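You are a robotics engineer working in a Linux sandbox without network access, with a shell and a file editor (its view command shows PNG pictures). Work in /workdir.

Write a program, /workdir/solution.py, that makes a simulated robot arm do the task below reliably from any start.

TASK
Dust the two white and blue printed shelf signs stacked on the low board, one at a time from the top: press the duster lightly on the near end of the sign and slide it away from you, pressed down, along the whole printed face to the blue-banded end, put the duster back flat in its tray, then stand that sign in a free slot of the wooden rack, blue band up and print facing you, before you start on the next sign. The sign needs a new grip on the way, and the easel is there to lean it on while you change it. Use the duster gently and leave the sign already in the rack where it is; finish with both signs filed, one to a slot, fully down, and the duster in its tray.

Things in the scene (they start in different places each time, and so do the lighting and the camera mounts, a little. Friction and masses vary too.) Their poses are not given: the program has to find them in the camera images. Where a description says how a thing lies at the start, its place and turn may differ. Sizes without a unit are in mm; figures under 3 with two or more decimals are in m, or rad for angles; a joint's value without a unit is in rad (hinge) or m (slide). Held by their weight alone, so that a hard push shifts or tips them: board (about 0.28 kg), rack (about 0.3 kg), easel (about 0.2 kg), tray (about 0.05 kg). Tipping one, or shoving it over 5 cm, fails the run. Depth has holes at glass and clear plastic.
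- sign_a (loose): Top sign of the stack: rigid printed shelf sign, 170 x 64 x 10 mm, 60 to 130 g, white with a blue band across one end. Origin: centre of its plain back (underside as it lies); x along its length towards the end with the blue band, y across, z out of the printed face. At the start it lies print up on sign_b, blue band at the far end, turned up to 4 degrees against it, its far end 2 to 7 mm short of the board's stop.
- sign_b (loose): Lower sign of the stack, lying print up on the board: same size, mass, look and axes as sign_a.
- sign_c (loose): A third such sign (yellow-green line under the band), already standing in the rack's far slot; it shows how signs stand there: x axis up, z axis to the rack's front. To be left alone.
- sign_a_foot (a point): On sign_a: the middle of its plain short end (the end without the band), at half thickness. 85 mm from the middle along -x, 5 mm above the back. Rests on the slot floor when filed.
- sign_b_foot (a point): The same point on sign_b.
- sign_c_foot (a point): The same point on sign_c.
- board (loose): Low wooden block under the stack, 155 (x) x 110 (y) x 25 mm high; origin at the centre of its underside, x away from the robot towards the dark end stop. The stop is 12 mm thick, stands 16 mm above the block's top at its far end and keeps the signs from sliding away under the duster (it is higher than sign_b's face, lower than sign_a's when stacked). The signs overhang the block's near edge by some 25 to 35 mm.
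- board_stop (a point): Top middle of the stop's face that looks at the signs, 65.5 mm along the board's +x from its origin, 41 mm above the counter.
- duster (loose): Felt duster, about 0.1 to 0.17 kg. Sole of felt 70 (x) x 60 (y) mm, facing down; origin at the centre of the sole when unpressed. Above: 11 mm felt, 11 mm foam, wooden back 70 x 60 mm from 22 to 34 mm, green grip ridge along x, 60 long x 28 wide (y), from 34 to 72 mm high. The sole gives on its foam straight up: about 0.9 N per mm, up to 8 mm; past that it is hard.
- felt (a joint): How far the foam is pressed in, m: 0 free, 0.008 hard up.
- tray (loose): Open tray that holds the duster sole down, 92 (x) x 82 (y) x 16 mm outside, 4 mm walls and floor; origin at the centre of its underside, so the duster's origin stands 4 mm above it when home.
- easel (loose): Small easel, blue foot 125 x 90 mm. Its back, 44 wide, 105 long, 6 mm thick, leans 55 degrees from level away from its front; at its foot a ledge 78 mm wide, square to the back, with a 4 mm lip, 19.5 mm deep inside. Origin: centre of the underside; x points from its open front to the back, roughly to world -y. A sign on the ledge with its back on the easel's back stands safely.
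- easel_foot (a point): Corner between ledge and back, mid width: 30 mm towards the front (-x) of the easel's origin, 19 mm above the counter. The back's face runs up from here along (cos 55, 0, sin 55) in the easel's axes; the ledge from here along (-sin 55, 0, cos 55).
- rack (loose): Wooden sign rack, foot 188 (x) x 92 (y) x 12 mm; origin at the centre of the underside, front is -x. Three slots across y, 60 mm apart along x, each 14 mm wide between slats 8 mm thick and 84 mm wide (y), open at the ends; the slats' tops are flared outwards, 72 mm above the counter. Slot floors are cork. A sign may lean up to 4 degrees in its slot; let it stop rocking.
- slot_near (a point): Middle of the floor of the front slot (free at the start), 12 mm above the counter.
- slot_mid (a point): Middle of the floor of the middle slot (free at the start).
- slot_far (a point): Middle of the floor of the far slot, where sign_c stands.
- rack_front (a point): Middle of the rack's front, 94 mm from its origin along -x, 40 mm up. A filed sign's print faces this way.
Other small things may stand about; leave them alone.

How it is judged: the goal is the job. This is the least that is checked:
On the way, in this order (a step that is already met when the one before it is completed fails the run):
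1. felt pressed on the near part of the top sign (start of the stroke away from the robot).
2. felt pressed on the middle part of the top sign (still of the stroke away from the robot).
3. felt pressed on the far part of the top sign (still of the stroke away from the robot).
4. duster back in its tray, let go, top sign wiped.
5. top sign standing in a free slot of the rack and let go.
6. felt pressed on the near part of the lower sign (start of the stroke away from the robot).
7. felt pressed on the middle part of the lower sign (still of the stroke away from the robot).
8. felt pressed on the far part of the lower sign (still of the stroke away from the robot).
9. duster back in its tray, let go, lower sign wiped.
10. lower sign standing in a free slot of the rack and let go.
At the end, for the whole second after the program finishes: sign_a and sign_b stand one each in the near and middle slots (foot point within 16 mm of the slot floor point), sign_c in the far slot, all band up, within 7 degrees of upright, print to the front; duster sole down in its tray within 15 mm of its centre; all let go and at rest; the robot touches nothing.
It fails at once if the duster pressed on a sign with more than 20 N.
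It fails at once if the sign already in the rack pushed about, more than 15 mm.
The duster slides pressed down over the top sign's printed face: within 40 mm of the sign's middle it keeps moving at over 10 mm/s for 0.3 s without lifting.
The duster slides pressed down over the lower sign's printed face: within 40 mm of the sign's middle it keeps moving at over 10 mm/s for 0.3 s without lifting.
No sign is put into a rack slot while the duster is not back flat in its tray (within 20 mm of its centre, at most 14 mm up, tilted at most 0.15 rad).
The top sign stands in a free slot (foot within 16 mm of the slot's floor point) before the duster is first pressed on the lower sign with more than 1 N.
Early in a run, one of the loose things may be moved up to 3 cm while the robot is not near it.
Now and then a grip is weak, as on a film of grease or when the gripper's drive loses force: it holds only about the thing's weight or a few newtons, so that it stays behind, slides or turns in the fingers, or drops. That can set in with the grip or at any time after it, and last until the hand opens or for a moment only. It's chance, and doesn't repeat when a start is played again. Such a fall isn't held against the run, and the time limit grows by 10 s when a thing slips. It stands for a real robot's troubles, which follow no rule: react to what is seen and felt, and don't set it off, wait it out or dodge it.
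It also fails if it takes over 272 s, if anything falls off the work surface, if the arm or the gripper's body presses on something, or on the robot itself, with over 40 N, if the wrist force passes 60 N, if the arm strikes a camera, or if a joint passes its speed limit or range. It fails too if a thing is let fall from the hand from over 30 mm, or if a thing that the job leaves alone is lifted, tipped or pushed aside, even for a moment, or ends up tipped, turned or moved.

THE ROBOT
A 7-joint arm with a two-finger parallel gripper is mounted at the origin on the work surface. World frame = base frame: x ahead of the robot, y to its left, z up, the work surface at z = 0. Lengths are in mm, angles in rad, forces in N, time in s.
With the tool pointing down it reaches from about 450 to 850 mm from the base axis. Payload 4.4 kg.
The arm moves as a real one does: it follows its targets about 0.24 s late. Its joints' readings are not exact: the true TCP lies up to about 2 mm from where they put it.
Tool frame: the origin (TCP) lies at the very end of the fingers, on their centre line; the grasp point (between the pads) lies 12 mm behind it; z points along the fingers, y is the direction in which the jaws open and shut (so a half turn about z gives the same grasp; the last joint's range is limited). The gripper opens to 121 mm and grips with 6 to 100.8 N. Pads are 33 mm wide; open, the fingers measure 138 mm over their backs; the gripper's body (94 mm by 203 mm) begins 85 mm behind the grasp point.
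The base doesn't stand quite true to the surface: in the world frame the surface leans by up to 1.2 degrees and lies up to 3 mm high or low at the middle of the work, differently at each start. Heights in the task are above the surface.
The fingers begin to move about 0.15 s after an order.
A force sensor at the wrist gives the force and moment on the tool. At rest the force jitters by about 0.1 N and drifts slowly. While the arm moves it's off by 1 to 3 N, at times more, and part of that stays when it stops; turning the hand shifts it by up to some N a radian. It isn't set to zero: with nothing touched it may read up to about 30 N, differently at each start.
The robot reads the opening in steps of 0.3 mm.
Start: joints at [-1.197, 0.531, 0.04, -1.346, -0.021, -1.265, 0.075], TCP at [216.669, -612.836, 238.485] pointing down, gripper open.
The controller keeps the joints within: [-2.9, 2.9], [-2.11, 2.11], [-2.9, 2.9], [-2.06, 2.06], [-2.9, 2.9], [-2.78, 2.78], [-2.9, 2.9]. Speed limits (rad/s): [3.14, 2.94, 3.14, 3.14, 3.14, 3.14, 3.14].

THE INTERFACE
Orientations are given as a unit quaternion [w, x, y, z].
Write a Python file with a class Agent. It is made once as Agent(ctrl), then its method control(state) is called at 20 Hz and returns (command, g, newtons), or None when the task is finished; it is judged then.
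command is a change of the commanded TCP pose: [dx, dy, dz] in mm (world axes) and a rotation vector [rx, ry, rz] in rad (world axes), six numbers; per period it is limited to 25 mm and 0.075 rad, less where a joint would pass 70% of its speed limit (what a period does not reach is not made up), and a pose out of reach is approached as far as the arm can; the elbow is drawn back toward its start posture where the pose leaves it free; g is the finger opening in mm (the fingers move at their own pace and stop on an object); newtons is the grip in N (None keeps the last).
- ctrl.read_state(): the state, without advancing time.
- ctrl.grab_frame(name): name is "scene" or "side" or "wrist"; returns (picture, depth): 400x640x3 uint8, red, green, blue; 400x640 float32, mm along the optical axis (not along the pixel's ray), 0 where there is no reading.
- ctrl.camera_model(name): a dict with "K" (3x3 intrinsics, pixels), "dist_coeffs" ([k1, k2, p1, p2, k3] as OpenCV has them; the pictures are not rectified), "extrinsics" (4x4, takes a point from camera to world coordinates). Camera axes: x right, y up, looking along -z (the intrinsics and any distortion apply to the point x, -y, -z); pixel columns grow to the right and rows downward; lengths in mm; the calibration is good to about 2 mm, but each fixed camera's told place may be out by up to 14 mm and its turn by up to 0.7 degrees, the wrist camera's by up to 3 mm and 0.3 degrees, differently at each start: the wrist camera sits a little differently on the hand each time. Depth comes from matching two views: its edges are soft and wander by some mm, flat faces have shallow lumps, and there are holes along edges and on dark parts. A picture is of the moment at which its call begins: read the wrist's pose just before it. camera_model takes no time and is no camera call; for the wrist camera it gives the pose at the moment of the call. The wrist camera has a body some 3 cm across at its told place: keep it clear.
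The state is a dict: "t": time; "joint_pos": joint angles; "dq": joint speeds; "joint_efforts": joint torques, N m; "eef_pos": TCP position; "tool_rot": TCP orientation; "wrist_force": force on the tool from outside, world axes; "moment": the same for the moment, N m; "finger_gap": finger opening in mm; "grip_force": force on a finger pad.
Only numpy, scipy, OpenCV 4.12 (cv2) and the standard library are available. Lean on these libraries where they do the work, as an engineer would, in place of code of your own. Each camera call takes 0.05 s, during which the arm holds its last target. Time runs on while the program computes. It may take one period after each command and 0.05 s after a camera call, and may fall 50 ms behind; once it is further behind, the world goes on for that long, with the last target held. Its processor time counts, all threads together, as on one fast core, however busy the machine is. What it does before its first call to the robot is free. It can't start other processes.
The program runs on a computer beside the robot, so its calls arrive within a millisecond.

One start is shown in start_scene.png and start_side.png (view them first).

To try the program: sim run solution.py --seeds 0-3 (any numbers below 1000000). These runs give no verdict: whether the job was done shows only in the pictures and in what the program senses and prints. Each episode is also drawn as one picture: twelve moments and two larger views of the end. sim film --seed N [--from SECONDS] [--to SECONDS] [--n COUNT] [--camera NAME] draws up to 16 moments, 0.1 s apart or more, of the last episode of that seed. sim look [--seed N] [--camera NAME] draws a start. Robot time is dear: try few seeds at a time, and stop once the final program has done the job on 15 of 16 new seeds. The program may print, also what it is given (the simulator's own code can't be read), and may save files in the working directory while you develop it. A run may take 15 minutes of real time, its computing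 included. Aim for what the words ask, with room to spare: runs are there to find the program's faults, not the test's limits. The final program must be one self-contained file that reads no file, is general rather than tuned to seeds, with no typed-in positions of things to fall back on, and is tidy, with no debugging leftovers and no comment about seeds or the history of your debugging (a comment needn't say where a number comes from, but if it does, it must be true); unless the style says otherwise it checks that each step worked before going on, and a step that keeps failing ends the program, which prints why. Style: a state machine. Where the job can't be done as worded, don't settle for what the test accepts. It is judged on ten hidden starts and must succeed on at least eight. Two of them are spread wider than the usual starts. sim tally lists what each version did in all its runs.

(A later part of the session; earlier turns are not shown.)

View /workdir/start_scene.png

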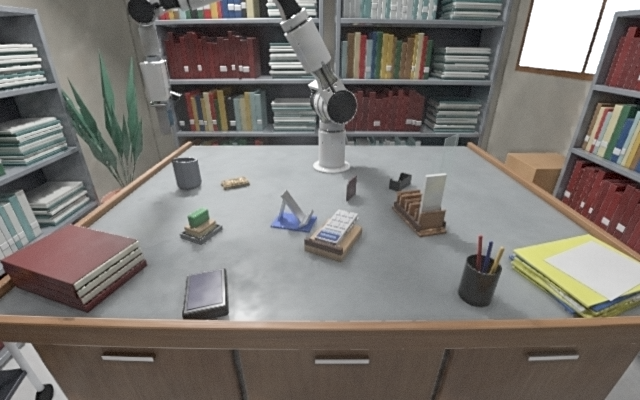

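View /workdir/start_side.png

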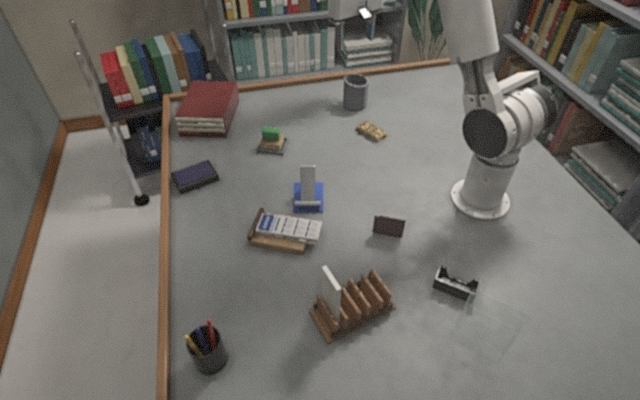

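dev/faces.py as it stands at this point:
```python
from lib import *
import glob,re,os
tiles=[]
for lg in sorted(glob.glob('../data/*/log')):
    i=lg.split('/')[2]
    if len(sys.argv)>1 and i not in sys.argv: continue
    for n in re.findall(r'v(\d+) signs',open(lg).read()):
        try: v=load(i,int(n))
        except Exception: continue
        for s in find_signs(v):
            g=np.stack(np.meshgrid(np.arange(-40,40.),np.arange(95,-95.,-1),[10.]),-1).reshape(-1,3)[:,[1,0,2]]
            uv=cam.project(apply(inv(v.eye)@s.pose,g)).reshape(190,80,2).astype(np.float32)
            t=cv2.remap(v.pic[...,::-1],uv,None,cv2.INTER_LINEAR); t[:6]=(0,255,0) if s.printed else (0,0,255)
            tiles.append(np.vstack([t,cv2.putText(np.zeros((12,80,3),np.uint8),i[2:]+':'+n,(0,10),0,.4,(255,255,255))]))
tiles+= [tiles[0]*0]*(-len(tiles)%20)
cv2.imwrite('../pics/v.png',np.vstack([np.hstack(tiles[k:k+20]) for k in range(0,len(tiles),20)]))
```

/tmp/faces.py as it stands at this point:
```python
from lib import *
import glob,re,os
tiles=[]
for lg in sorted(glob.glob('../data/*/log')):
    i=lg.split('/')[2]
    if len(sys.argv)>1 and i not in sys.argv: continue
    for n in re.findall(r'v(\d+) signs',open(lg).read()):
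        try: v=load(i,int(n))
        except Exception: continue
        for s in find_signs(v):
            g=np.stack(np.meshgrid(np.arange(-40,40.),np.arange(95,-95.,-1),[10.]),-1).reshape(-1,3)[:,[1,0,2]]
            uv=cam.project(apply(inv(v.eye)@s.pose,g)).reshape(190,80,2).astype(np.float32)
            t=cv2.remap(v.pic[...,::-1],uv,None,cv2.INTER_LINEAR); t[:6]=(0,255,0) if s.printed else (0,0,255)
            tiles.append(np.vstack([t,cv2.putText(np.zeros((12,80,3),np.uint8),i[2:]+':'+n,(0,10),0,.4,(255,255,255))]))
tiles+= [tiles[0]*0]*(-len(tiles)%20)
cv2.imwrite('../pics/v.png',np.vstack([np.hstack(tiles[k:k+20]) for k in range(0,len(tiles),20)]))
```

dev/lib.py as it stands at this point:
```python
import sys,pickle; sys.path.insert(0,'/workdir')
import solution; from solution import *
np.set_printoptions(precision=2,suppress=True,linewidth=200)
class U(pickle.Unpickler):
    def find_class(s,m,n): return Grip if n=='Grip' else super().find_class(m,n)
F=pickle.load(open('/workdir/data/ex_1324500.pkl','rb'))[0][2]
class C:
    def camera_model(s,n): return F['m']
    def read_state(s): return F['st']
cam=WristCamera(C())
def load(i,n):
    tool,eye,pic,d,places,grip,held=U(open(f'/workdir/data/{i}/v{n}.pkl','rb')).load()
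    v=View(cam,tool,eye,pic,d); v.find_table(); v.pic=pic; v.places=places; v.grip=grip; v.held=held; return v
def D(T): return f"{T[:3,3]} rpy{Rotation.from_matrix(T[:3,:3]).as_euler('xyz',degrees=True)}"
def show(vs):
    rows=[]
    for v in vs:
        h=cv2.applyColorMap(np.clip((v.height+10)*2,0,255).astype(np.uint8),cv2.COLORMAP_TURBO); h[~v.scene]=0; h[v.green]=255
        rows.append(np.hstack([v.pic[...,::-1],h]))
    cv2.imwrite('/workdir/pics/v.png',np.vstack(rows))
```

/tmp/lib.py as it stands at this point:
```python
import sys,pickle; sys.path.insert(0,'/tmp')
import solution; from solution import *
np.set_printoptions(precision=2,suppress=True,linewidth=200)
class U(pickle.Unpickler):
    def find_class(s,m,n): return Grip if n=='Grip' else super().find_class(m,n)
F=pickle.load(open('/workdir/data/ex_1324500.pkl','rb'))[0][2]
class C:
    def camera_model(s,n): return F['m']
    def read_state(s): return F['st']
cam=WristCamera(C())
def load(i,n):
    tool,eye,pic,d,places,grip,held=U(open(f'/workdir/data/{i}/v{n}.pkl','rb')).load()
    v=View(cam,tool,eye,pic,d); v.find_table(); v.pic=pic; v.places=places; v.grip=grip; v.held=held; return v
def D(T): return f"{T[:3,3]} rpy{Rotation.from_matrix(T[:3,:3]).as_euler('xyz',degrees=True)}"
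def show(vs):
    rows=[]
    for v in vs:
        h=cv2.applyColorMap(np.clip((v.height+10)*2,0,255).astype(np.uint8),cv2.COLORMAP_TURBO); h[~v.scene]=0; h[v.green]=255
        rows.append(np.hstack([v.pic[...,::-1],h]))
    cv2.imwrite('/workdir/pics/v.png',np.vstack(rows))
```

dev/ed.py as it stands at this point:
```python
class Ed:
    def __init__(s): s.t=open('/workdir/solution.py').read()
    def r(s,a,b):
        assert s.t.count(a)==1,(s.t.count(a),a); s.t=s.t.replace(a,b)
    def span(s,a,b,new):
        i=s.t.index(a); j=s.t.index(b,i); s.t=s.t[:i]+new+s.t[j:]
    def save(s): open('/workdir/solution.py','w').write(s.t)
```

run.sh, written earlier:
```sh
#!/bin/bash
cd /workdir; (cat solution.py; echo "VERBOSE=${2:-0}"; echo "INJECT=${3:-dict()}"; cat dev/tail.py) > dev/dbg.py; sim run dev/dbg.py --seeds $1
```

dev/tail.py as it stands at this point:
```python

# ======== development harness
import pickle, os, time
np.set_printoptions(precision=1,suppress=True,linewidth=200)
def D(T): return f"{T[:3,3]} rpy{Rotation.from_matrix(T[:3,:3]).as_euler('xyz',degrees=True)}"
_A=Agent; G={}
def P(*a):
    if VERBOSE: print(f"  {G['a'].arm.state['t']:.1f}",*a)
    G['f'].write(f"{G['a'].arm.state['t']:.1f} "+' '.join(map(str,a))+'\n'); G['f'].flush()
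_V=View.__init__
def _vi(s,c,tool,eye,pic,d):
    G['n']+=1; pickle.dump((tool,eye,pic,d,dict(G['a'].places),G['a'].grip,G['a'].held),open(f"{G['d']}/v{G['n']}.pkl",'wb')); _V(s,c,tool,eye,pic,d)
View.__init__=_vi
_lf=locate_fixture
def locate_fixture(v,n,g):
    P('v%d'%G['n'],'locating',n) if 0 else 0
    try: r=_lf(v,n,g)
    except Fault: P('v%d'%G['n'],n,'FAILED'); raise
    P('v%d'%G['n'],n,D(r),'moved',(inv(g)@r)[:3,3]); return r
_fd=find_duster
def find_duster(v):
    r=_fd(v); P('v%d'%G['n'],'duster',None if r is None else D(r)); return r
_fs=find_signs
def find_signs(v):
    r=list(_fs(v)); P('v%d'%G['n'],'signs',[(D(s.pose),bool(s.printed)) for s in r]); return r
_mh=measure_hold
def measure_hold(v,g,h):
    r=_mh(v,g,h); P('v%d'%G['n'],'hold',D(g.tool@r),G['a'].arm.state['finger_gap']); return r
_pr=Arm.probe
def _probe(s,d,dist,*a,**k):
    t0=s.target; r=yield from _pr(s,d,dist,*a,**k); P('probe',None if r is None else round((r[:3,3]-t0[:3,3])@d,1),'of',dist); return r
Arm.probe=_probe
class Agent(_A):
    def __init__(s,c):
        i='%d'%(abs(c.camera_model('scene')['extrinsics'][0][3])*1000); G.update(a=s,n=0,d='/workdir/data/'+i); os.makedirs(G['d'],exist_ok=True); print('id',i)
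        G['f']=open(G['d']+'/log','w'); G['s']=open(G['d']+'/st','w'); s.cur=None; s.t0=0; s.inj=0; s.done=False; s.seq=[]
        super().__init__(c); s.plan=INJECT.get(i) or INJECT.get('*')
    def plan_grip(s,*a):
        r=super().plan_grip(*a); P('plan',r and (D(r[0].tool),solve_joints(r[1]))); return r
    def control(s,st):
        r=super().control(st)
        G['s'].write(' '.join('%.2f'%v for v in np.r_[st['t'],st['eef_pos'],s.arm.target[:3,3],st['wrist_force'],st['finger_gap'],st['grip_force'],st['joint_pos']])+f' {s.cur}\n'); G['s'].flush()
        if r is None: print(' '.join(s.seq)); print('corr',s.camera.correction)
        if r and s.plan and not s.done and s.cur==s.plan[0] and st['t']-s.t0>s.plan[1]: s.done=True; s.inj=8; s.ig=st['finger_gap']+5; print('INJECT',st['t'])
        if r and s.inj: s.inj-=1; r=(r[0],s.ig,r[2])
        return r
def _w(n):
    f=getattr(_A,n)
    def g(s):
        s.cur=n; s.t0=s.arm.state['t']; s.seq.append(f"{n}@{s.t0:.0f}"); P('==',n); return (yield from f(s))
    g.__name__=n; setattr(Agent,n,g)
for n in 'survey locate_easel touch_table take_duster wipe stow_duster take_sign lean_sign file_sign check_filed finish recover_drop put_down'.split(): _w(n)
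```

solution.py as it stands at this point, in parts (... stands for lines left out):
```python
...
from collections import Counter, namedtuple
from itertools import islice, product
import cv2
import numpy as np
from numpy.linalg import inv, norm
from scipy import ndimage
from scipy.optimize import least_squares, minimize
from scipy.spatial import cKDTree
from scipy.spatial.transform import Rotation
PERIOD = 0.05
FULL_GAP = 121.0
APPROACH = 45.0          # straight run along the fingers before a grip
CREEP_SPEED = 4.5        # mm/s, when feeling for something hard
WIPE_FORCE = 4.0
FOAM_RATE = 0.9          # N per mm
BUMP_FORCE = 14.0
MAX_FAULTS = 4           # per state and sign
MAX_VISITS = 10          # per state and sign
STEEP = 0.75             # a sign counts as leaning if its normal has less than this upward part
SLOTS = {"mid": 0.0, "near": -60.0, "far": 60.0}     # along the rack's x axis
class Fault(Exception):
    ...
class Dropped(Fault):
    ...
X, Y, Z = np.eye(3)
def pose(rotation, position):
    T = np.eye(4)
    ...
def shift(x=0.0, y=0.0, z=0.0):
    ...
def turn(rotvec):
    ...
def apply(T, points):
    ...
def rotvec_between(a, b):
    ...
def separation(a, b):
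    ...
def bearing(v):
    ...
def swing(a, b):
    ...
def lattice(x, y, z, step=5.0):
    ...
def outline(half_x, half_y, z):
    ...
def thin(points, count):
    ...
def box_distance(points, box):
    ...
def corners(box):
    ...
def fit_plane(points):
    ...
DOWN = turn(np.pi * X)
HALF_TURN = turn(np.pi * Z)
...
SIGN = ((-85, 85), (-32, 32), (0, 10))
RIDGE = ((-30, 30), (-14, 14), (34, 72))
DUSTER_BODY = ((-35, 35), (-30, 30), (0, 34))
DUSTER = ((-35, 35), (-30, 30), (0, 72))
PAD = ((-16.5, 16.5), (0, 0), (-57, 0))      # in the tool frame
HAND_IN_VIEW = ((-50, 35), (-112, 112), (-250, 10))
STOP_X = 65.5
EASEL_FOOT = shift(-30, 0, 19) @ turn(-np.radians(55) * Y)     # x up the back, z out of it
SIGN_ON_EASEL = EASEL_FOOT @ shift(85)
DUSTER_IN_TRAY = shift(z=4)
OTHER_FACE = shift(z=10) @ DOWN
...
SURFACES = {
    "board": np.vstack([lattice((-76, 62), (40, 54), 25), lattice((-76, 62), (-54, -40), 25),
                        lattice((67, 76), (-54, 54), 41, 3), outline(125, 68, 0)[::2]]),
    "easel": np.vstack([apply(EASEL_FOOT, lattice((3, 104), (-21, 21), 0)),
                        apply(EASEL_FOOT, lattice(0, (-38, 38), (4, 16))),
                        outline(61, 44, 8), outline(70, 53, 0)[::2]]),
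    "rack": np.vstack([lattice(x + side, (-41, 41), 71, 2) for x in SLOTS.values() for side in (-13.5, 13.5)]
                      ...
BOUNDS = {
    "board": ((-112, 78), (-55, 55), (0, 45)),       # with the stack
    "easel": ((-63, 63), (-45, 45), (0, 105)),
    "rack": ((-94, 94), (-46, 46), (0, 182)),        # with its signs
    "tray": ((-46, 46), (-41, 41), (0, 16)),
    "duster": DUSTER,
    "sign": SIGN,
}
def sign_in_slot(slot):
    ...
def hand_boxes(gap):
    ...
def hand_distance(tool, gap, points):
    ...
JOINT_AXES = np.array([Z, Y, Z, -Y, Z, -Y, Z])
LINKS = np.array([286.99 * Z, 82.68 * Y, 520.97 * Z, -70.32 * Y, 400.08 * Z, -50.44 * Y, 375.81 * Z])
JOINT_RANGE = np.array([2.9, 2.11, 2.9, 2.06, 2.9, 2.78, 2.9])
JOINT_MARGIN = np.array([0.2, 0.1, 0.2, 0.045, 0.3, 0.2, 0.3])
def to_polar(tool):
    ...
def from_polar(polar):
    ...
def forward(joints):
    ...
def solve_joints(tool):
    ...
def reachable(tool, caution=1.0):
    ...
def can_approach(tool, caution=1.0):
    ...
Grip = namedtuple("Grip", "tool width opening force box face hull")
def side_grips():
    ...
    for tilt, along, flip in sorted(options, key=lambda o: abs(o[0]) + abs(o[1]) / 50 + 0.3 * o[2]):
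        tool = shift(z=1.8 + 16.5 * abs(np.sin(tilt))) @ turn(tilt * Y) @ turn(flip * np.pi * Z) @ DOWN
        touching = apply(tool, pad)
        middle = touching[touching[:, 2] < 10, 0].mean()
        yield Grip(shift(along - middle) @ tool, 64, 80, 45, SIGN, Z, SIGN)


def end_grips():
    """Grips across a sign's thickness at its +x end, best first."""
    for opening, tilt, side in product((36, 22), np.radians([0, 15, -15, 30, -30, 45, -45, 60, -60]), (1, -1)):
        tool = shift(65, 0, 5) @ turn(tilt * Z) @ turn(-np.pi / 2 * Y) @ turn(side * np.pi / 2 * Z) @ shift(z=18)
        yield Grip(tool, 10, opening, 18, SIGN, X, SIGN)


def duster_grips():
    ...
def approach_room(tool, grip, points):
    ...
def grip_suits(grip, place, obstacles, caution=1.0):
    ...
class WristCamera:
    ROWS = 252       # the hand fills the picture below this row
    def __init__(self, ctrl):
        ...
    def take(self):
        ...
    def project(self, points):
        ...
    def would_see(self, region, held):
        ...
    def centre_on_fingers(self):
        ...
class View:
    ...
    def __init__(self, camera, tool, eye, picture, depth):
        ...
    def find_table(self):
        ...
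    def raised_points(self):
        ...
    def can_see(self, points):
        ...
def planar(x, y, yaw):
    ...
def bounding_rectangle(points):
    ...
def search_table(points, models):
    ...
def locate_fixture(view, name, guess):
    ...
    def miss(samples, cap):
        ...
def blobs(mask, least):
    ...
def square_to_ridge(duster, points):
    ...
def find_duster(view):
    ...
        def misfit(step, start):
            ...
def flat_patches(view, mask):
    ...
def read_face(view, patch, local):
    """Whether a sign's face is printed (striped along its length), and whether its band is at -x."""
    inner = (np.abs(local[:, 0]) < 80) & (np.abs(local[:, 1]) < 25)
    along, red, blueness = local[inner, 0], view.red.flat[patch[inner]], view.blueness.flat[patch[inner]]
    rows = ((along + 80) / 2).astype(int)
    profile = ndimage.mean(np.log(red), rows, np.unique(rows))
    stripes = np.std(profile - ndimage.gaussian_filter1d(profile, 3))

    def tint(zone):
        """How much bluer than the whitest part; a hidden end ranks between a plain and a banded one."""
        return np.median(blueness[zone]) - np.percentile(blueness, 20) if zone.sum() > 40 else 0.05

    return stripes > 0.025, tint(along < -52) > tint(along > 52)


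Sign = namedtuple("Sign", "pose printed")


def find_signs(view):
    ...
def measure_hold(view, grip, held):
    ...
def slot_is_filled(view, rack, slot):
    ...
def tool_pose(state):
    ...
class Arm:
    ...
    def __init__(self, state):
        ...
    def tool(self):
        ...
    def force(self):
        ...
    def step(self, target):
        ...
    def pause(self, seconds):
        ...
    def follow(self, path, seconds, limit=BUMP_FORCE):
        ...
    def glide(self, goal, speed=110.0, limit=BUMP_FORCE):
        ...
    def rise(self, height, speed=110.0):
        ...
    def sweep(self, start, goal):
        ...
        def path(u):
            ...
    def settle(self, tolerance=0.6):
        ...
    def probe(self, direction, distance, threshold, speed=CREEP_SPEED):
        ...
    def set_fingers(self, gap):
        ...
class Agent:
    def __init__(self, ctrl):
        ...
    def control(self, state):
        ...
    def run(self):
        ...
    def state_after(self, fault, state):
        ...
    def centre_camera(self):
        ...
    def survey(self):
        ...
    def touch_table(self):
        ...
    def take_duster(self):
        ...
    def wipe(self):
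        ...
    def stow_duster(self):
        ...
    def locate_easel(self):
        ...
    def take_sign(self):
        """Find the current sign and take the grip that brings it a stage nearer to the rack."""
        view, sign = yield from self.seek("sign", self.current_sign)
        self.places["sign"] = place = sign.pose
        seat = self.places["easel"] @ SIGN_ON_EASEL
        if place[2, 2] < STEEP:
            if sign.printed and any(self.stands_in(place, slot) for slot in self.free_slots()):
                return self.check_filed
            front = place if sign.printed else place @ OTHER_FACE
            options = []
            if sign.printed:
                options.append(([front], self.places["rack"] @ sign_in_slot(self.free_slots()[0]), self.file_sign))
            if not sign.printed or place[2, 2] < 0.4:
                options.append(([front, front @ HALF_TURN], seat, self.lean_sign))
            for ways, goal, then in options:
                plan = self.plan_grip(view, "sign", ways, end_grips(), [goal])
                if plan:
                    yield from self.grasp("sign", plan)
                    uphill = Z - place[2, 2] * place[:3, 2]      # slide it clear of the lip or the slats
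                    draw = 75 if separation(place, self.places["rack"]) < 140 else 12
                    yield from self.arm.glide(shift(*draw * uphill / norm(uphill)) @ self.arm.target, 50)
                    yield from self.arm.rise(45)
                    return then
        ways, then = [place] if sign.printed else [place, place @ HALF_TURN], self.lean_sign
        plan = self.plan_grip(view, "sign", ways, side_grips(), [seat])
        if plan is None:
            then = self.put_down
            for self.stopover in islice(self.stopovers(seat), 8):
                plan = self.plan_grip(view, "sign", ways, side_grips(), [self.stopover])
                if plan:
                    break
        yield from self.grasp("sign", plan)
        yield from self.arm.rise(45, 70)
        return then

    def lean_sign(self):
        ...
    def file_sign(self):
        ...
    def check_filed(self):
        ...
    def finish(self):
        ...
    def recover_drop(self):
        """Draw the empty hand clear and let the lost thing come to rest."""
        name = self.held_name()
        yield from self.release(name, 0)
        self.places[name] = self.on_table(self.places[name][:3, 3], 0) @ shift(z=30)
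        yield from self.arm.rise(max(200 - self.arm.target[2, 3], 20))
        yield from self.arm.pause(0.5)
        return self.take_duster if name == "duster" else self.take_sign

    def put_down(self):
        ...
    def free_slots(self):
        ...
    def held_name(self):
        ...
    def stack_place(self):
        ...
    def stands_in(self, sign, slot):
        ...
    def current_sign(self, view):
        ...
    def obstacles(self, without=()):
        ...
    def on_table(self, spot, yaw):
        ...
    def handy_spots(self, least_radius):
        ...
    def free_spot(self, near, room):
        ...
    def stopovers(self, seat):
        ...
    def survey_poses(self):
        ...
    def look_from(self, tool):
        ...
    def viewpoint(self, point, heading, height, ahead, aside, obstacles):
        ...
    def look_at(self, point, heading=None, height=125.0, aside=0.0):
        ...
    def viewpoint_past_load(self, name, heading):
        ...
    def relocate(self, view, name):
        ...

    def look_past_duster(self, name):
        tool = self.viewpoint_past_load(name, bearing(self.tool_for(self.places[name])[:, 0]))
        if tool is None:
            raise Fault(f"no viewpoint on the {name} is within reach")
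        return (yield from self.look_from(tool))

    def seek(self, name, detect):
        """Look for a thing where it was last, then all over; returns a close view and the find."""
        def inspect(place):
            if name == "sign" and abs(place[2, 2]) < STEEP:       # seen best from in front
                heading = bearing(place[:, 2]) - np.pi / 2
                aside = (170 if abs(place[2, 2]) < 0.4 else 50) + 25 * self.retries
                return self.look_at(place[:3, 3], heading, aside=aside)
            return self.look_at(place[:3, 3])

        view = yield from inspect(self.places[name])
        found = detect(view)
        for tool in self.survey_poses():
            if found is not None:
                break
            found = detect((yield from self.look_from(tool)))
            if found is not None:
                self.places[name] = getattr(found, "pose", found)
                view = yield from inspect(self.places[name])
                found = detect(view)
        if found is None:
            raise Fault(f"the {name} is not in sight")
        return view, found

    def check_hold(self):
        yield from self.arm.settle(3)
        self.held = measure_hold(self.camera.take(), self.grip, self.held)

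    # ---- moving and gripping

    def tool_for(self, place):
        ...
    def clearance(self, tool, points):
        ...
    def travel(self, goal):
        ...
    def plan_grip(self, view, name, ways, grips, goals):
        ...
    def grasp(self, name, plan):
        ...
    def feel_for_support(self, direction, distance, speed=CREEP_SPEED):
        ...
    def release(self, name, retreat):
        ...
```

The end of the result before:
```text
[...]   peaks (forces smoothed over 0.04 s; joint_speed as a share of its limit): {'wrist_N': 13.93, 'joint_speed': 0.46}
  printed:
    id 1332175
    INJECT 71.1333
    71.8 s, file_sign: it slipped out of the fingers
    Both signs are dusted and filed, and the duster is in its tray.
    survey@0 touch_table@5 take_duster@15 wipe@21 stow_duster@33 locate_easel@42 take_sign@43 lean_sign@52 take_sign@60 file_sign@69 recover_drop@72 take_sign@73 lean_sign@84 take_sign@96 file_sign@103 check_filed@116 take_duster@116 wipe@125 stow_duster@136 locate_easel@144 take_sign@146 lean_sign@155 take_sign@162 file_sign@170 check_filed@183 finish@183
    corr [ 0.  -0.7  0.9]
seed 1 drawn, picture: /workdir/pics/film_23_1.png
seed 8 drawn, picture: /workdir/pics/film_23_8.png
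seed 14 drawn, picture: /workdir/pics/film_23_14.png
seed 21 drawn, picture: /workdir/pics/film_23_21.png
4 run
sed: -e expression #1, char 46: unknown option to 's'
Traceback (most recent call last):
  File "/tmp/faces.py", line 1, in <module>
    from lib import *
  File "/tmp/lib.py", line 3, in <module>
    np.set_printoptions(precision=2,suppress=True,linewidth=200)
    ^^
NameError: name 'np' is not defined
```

```bash
cd /workdir/dev; sed 's#    return stripes > 0.025#    print("%.3f/%.2f/%.2f"%(stripes,tint(along<-52),tint(along>52)),end=" "); return stripes > 0.025#' ../solution.py > /tmp/solution.py; python3 /tmp/faces.py; echo;  cd ..; grep -E '^(6[3-9]|7[0-9]|8[0-9])\.' data/1338731/log | cut -c1-260; echo; grep -E '^(7[0-9]|8[0-9])\.' data/1332175/log | cut -c1-260; cd dev; python3 -c "
from lib import *
show([load(1338731,n) for n in (18,19)]+[load(1364184,n) for n in (20,21,22)]+[load(1332175,18)])"
```

View /workdir/pics/v.png

```text
0.197/0.00/0.19 0.183/0.00/0.18 0.198/0.00/0.23 0.180/0.00/0.18 0.203/0.16/0.00 0.187/0.17/0.00 0.181/0.00/0.15 0.197/0.00/0.23 0.195/0.00/0.22 0.151/0.00/0.20 0.177/0.00/0.21 0.220/0.00/0.25 0.198/0.00/0.21 0.156/0.00/0.19 0.188/0.00/0.21 0.187/0.12/0.00 0.200/0.16/0.00 0.222/0.00/0.34 0.151/0.08/0.00 0.255/0.31/0.00 0.187/0.18/0.00 0.235/0.00/0.33 0.153/0.08/0.00 0.192/0.12/0.00 0.202/0.16/0.00 0.233/0.00/0.34 0.221/0.00/0.19 0.217/0.00/0.22 0.225/0.00/0.29 0.121/0.00/0.06 0.221/0.00/0.21 0.224/0.00/0.27 0.017/0.05/0.01 0.217/0.00/0.30 0.202/0.00/0.18 0.176/0.00/0.17 0.176/0.00/0.21 0.209/0.00/0.19 0.180/0.00/0.17 0.187/0.00/0.20 0.179/0.22/0.00 0.157/0.19/0.00 0.201/0.23/0.00 0.166/0.00/0.21 0.166/0.17/0.00 0.116/0.05/0.15 0.154/0.18/0.00 0.122/0.05/0.16 0.126/0.01/0.17 0.196/0.21/0.00 0.161/0.00/0.17 0.201/0.23/0.00 0.189/0.22/0.00 0.159/0.18/0.00 0.170/0.00/0.21 0.191/0.00/0.20 0.184/0.00/0.21 0.225/0.01/0.29 0.198/0.00/0.21 0.194/0.00/0.22 0.188/0.00/0.22 0.017/0.05/0.03 0.218/0.01/0.28 0.236/0.26/0.00 0.220/0.21/0.00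 0.238/0.00/0.32 0.225/0.24/0.00 0.036/0.00/0.02 0.205/0.19/0.00 0.172/0.21/0.00 0.145/0.05/0.18 0.188/0.23/0.00 0.199/0.25/0.00 0.203/0.19/0.00 0.181/0.21/0.00 0.160/0.05/0.17 0.186/0.23/0.00 0.196/0.26/0.00 0.202/0.19/0.00 0.181/0.21/0.00 0.137/0.05/0.18 0.184/0.23/0.00 0.194/0.25/0.00 0.198/0.19/0.00 0.178/0.20/0.00 0.164/0.05/0.17 0.185/0.23/0.00 0.197/0.26/0.00 0.193/0.20/0.00 0.180/0.21/0.00 0.179/0.05/0.17 0.184/0.23/0.00 0.194/0.26/0.00 
64.7 == recover_drop
66.2 == take_sign
68.3 v18 signs [('[622.2  65.5  23.5] rpy[0.1 1.1 1.4]', True), ('[618.4 276.1  98.5] rpy[ -4.8 -85.   16.5]', True)]
69.9 v19 signs [('[621.3  64.8  22.3] rpy[-0.1  1.1  1.4]', True), ('[617.3 276.3  97.3] rpy[ -7.8 -84.5  19.1]', True), ('[583.6 269.9  44.1] rpy[-74.   -0.1 103. ]', True)]
72.0 v20 signs [('[584.9 268.7  43.4] rpy[-74.5   0.4 103.5]', True)]
72.0 plan ('[52.3 12.7  5. ] rpy[-90.   0.  45.]', array([ 0.8,  1.2,  0. , -1. , -0.5, -1.6, -0.9]))
78.7 == file_sign
81.0 v21 hold [-5.1  0.6  0. ] rpy[ 0.  0. -3.] 9.933
81.0 v21 rack FAILED
81.0 == lean_sign
85.0 v22 hold [-5.   0.2  0. ] rpy[ 0.  0. -3.] 9.933
85.0 v22 easel [ 578.1 -182.5   -0.4] rpy[ -1.    0.  -92.9] moved [ 0.4 -1.  -0.6]
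87.4 v23 hold [-5.1  0.3  0. ] rpy[ 0.   0.  -2.9] 9.933

71.8 == recover_drop
73.4 == take_sign
75.8 v18 signs [('[632.7 -20.2  25.7] rpy[-0.8  0.9 -9.4]', True), ('[528.9 268.9  -0.4] rpy[  1.3   0.1 113.3]', True)]
75.8 plan ('[0.  0.  1.8] rpy[180.   0. 180.]', array([ 0.5,  0.7,  0. , -1.7,  0. , -0.7,  1.7]))
81.4 probe None of 2.5
84.4 == lean_sign
89.0 v19 hold [-0.3  0.  -0.4] rpy[0.  0.1 0. ] 63.510999999999996
89.0 v19 easel [ 553.6 -170.6    3.1] rpy[ -1.   -0.5 -98.5] moved [-3.  -0.6 -0.9]
```

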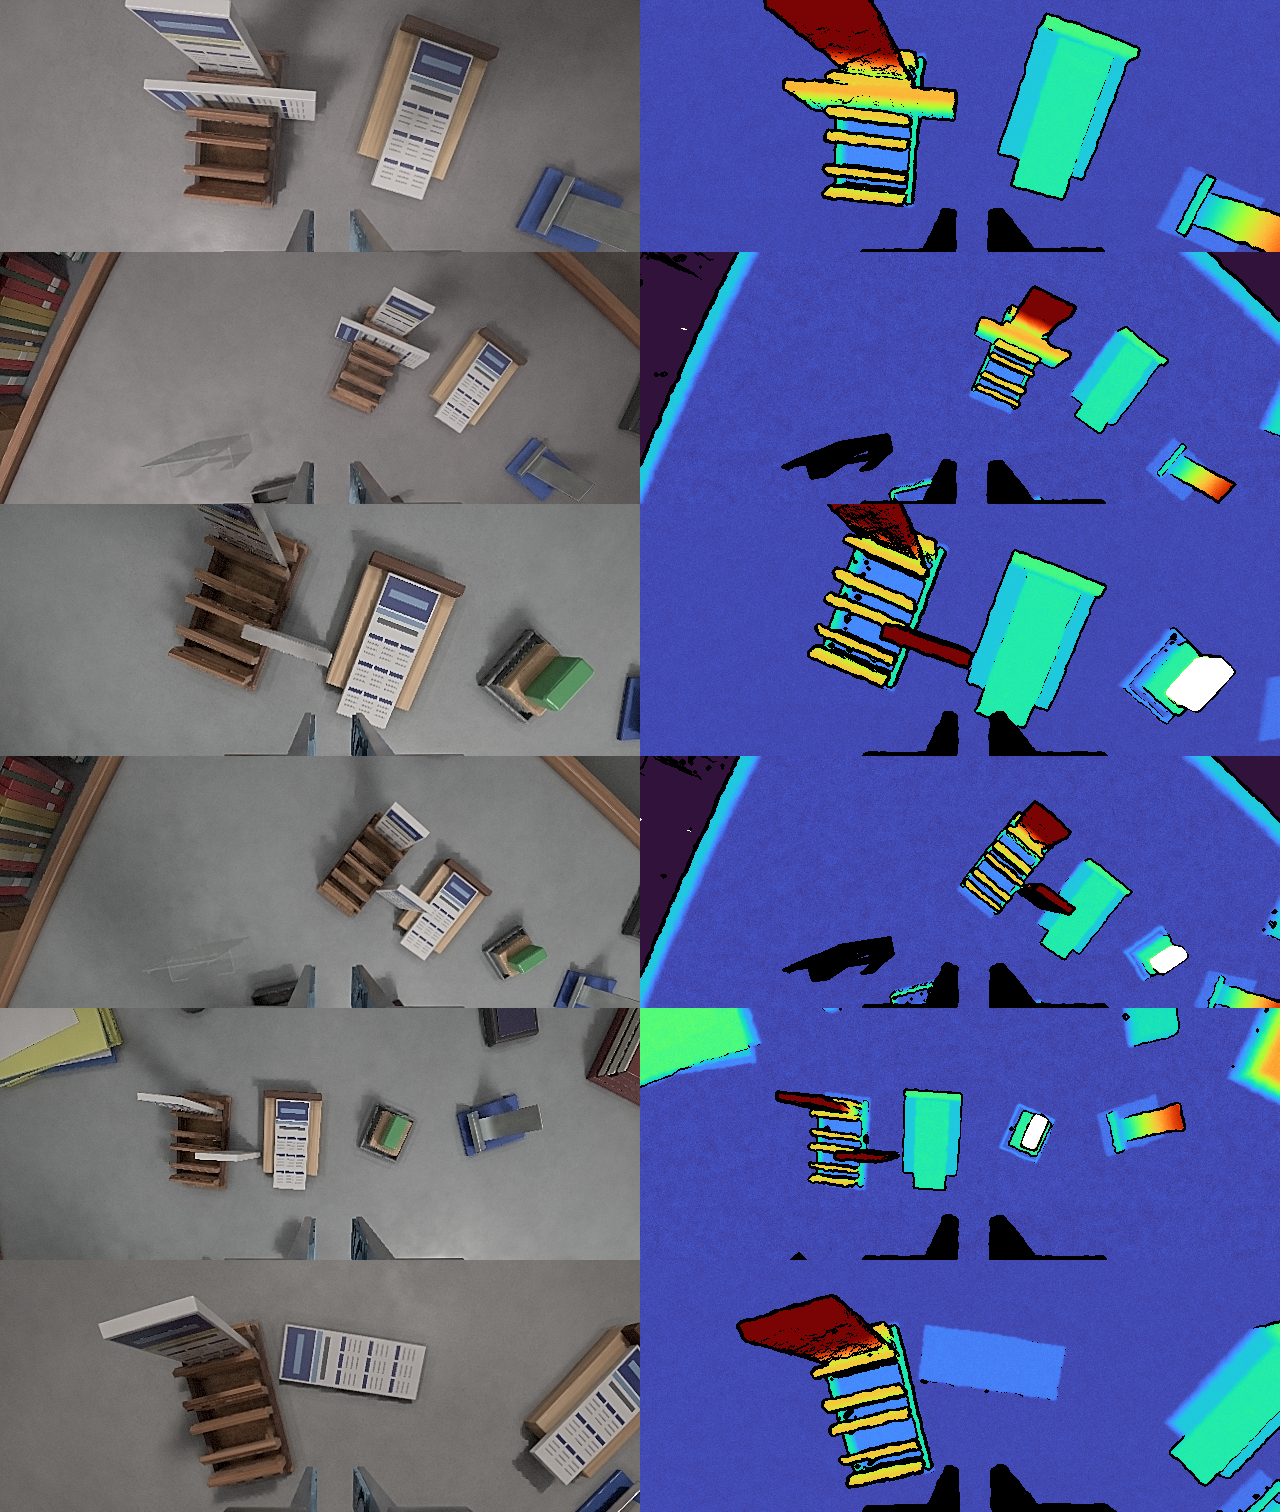

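```bash
cd /workdir/dev; python3 - <<'E'
from ed import Ed
e=Ed()
e.r("stripes > 0.025","stripes > 0.07")
e.r("def end_grips():","def end_grips(tilts=(0, 15, -15, 30, -30, 45, -45, 60, -60)):")
e.r("np.radians([0, 15, -15, 30, -30, 45, -45, 60, -60]), (1, -1)","np.radians(tilts), (1, -1)")
e.r("""                options.append(([front], self.places["rack"] @ sign_in_slot(self.free_slots()[0]), self.file_sign))""","""                slot = self.places["rack"] @ sign_in_slot(self.free_slots()[0])
                options.append(([front], end_grips((0, 15, -15)), slot, self.file_sign))""")
e.r("[front, front @ HALF_TURN], seat,","[front, front @ HALF_TURN], end_grips(), seat,")
e.r("for ways, goal, then in options","for ways, grips, goal, then in options")
e.r("ways, end_grips(), [goal])","ways, grips, [goal])")
e.r("""        self.places[name] = self.on_table(self.places[name][:3, 3], 0) @ shift(z=30)
""","""        fall = apply(inv(self.table) @ self.places[name], corners(BOUNDS[name]))[:, 2].min()
        self.places[name] = shift(z=-fall) @ self.places[name]
""")
e.span("    def seek(self","    def check_hold",'''    def inspect(self, name):
        """Look closely at a thing's last known place; a leaning sign shows best from in front."""
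        place = self.places[name]
        if name == "sign" and abs(place[2, 2]) < STEEP:
            aside = (170 if abs(place[2, 2]) < 0.4 else 50) + 25 * self.retries
            heading = bearing(place[:, 2]) - np.pi / 2
            if np.cos(heading - bearing(place[:, 3])) < -0.7:
                heading, aside = heading + np.pi, -aside
            return (yield from self.look_at(place[:3, 3], heading, aside=aside))
        return (yield from self.look_at(place[:3, 3]))

    def seek(self, name, detect):
        """Look for a thing where it was last, from round about, then all over; returns a close view and the find."""
        view = yield from self.inspect(name)
        found = detect(view)
        if found is not None:
            return view, found
        point = self.places[name][:3, 3] * (1, 1, 0)
        around = [self.viewpoint(point, bearing(point) + twist, 230, 0, aside, self.obstacles())
                  for twist, aside in ((np.pi / 2, 190), (0, 190), (0, -190))]
        for tool in [T for T in around if T is not None] + self.survey_poses():
            found = detect((yield from self.look_from(tool)))
            if found is not None:
                self.places[name] = found.pose if name == "sign" else found
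                view = yield from self.inspect(name)
                found = detect(view)
                if found is not None:
                    return view, found
        raise Fault(f"the {name} is not in sight")

''')
e.save()
s=open('tail.py').read()
s=s.replace("P('==',n); return","P('==',n)\n        if s.plan and not s.done and s.plan[0]=='tip' and s.plan[1]==n: s.done=True; yield from mishap(s,*s.plan[2:])\n        return")
s=s.replace("def _w(n):","""def mishap(s,rv,low):
    spot=s.free_spot(s.arm.target[:3,3],130); T=s.on_table(spot,bearing(spot))@turn(np.radians(rv))
    T=shift(z=low-apply(inv(s.table)@T,corners(s.grip.hull))[:,2].min())@T
    yield from s.travel(s.tool_for(T)); yield from s.arm.settle(3); s.inj=12; s.ig=s.grip.width+30; print('MISHAP',s.arm.state['t'])
    yield from s.arm.glide(s.arm.target@shift(z=-60),200); yield from s.arm.pause(2)
def _w(n):""")
open('tail.py','w').write(s)
E
cd ..; dev/run.sh 1,8,14,21 0 "{'1338731':('tip','file_sign',(0,-115,0),25),'1364184':('file_sign',2.6),'1336175':('tip','stow_duster',(62,0,0),25),'1332175':('tip','wipe',(0,55,0),25)}"
```

```text
seed 1: ran (206.52 s, 4.42 s of it while the program computed)
  peaks (forces smoothed over 0.04 s; joint_speed as a share of its limit): {'wrist_N': 16.78, 'joint_speed': 0.48}
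  printed:
    id 1338731
    MISHAP 66.5083
    67.6 s, file_sign: it slipped out of the fingers
    Both signs are dusted and filed, and the duster is in its tray.
    survey@0 touch_table@5 take_duster@14 wipe@19 stow_duster@30 locate_easel@39 take_sign@40 lean_sign@47 take_sign@55 file_sign@62 recover_drop@68 take_sign@69 lean_sign@76 take_sign@86 lean_sign@96 take_sign@108 lean_sign@115 take_sign@126 file_sign@133 check_filed@143 take_duster@144 wipe@151 stow_duster@162 locate_easel@171 take_sign@172 lean_sign@179 take_sign@186 file_sign@193 check_filed@203 finish@204
    corr [ 0.   1.7 -0.2]
seed 8: ran (216.87 s, 5.87 s of it while the program computed)
  peaks (forces smoothed over 0.04 s; joint_speed as a share of its limit): {'wrist_N': 18.32, 'joint_speed': 0.37}
  printed:
    id 1364184
    INJECT 63.7667
    64.1 s, file_sign: the held thing is not seen between the fingers
    64.2 s, file_sign: the held thing is not seen between the fingers
    64.6 s, lean_sign: it slipped out of the fingers
    Giving up: take_sign keeps coming round without progress.
    survey@0 touch_table@5 take_duster@14 wipe@20 stow_duster@29 locate_easel@36 take_sign@37 lean_sign@44 take_sign@53 file_sign@61 file_sign@64 lean_sign@64 recover_drop@65 take_sign@66 lean_sign@73 take_sign@83 lean_sign@94 take_sign@102 lean_sign@113 take_sign@121 lean_sign@132 take_sign@140 lean_sign@151 take_sign@159 lean_sign@170 take_sign@178 lean_sign@188 take_sign@197 lean_sign@207
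    corr [0.  0.6 1.7]
seed 14: stopped at 31.36 s: the arm or the gripper's body pressed on something with over 40 N (gripper body/arm wrist3 on sign_a_c0) (31.36 s, 1.57 s of it while the program computed)
  peaks (forces smoothed over 0.04 s; joint_speed as a share of its limit): {'wrist_N': 41.33, 'joint_speed': 0.25}
  printed:
    id 1336175
seed 21: stopped at 31.87 s: the arm or the gripper's body pressed on something with over 40 N (31.87 s, 1.48 s of it while the program computed)
  peaks (forces smoothed over 0.04 s; joint_speed as a share of its limit): {'wrist_N': 44.02, 'joint_speed': 0.68}
  printed:
    id 1332175
    30.7 s, wipe: the arm does not reach its target
seed 1 drawn, picture: /workdir/pics/film_27_1.png
seed 8 drawn, picture: /workdir/pics/film_27_8.png
seed 14 drawn, picture: /workdir/pics/film_27_14.png
seed 21 drawn, picture: /workdir/pics/film_27_21.png
4 run
```

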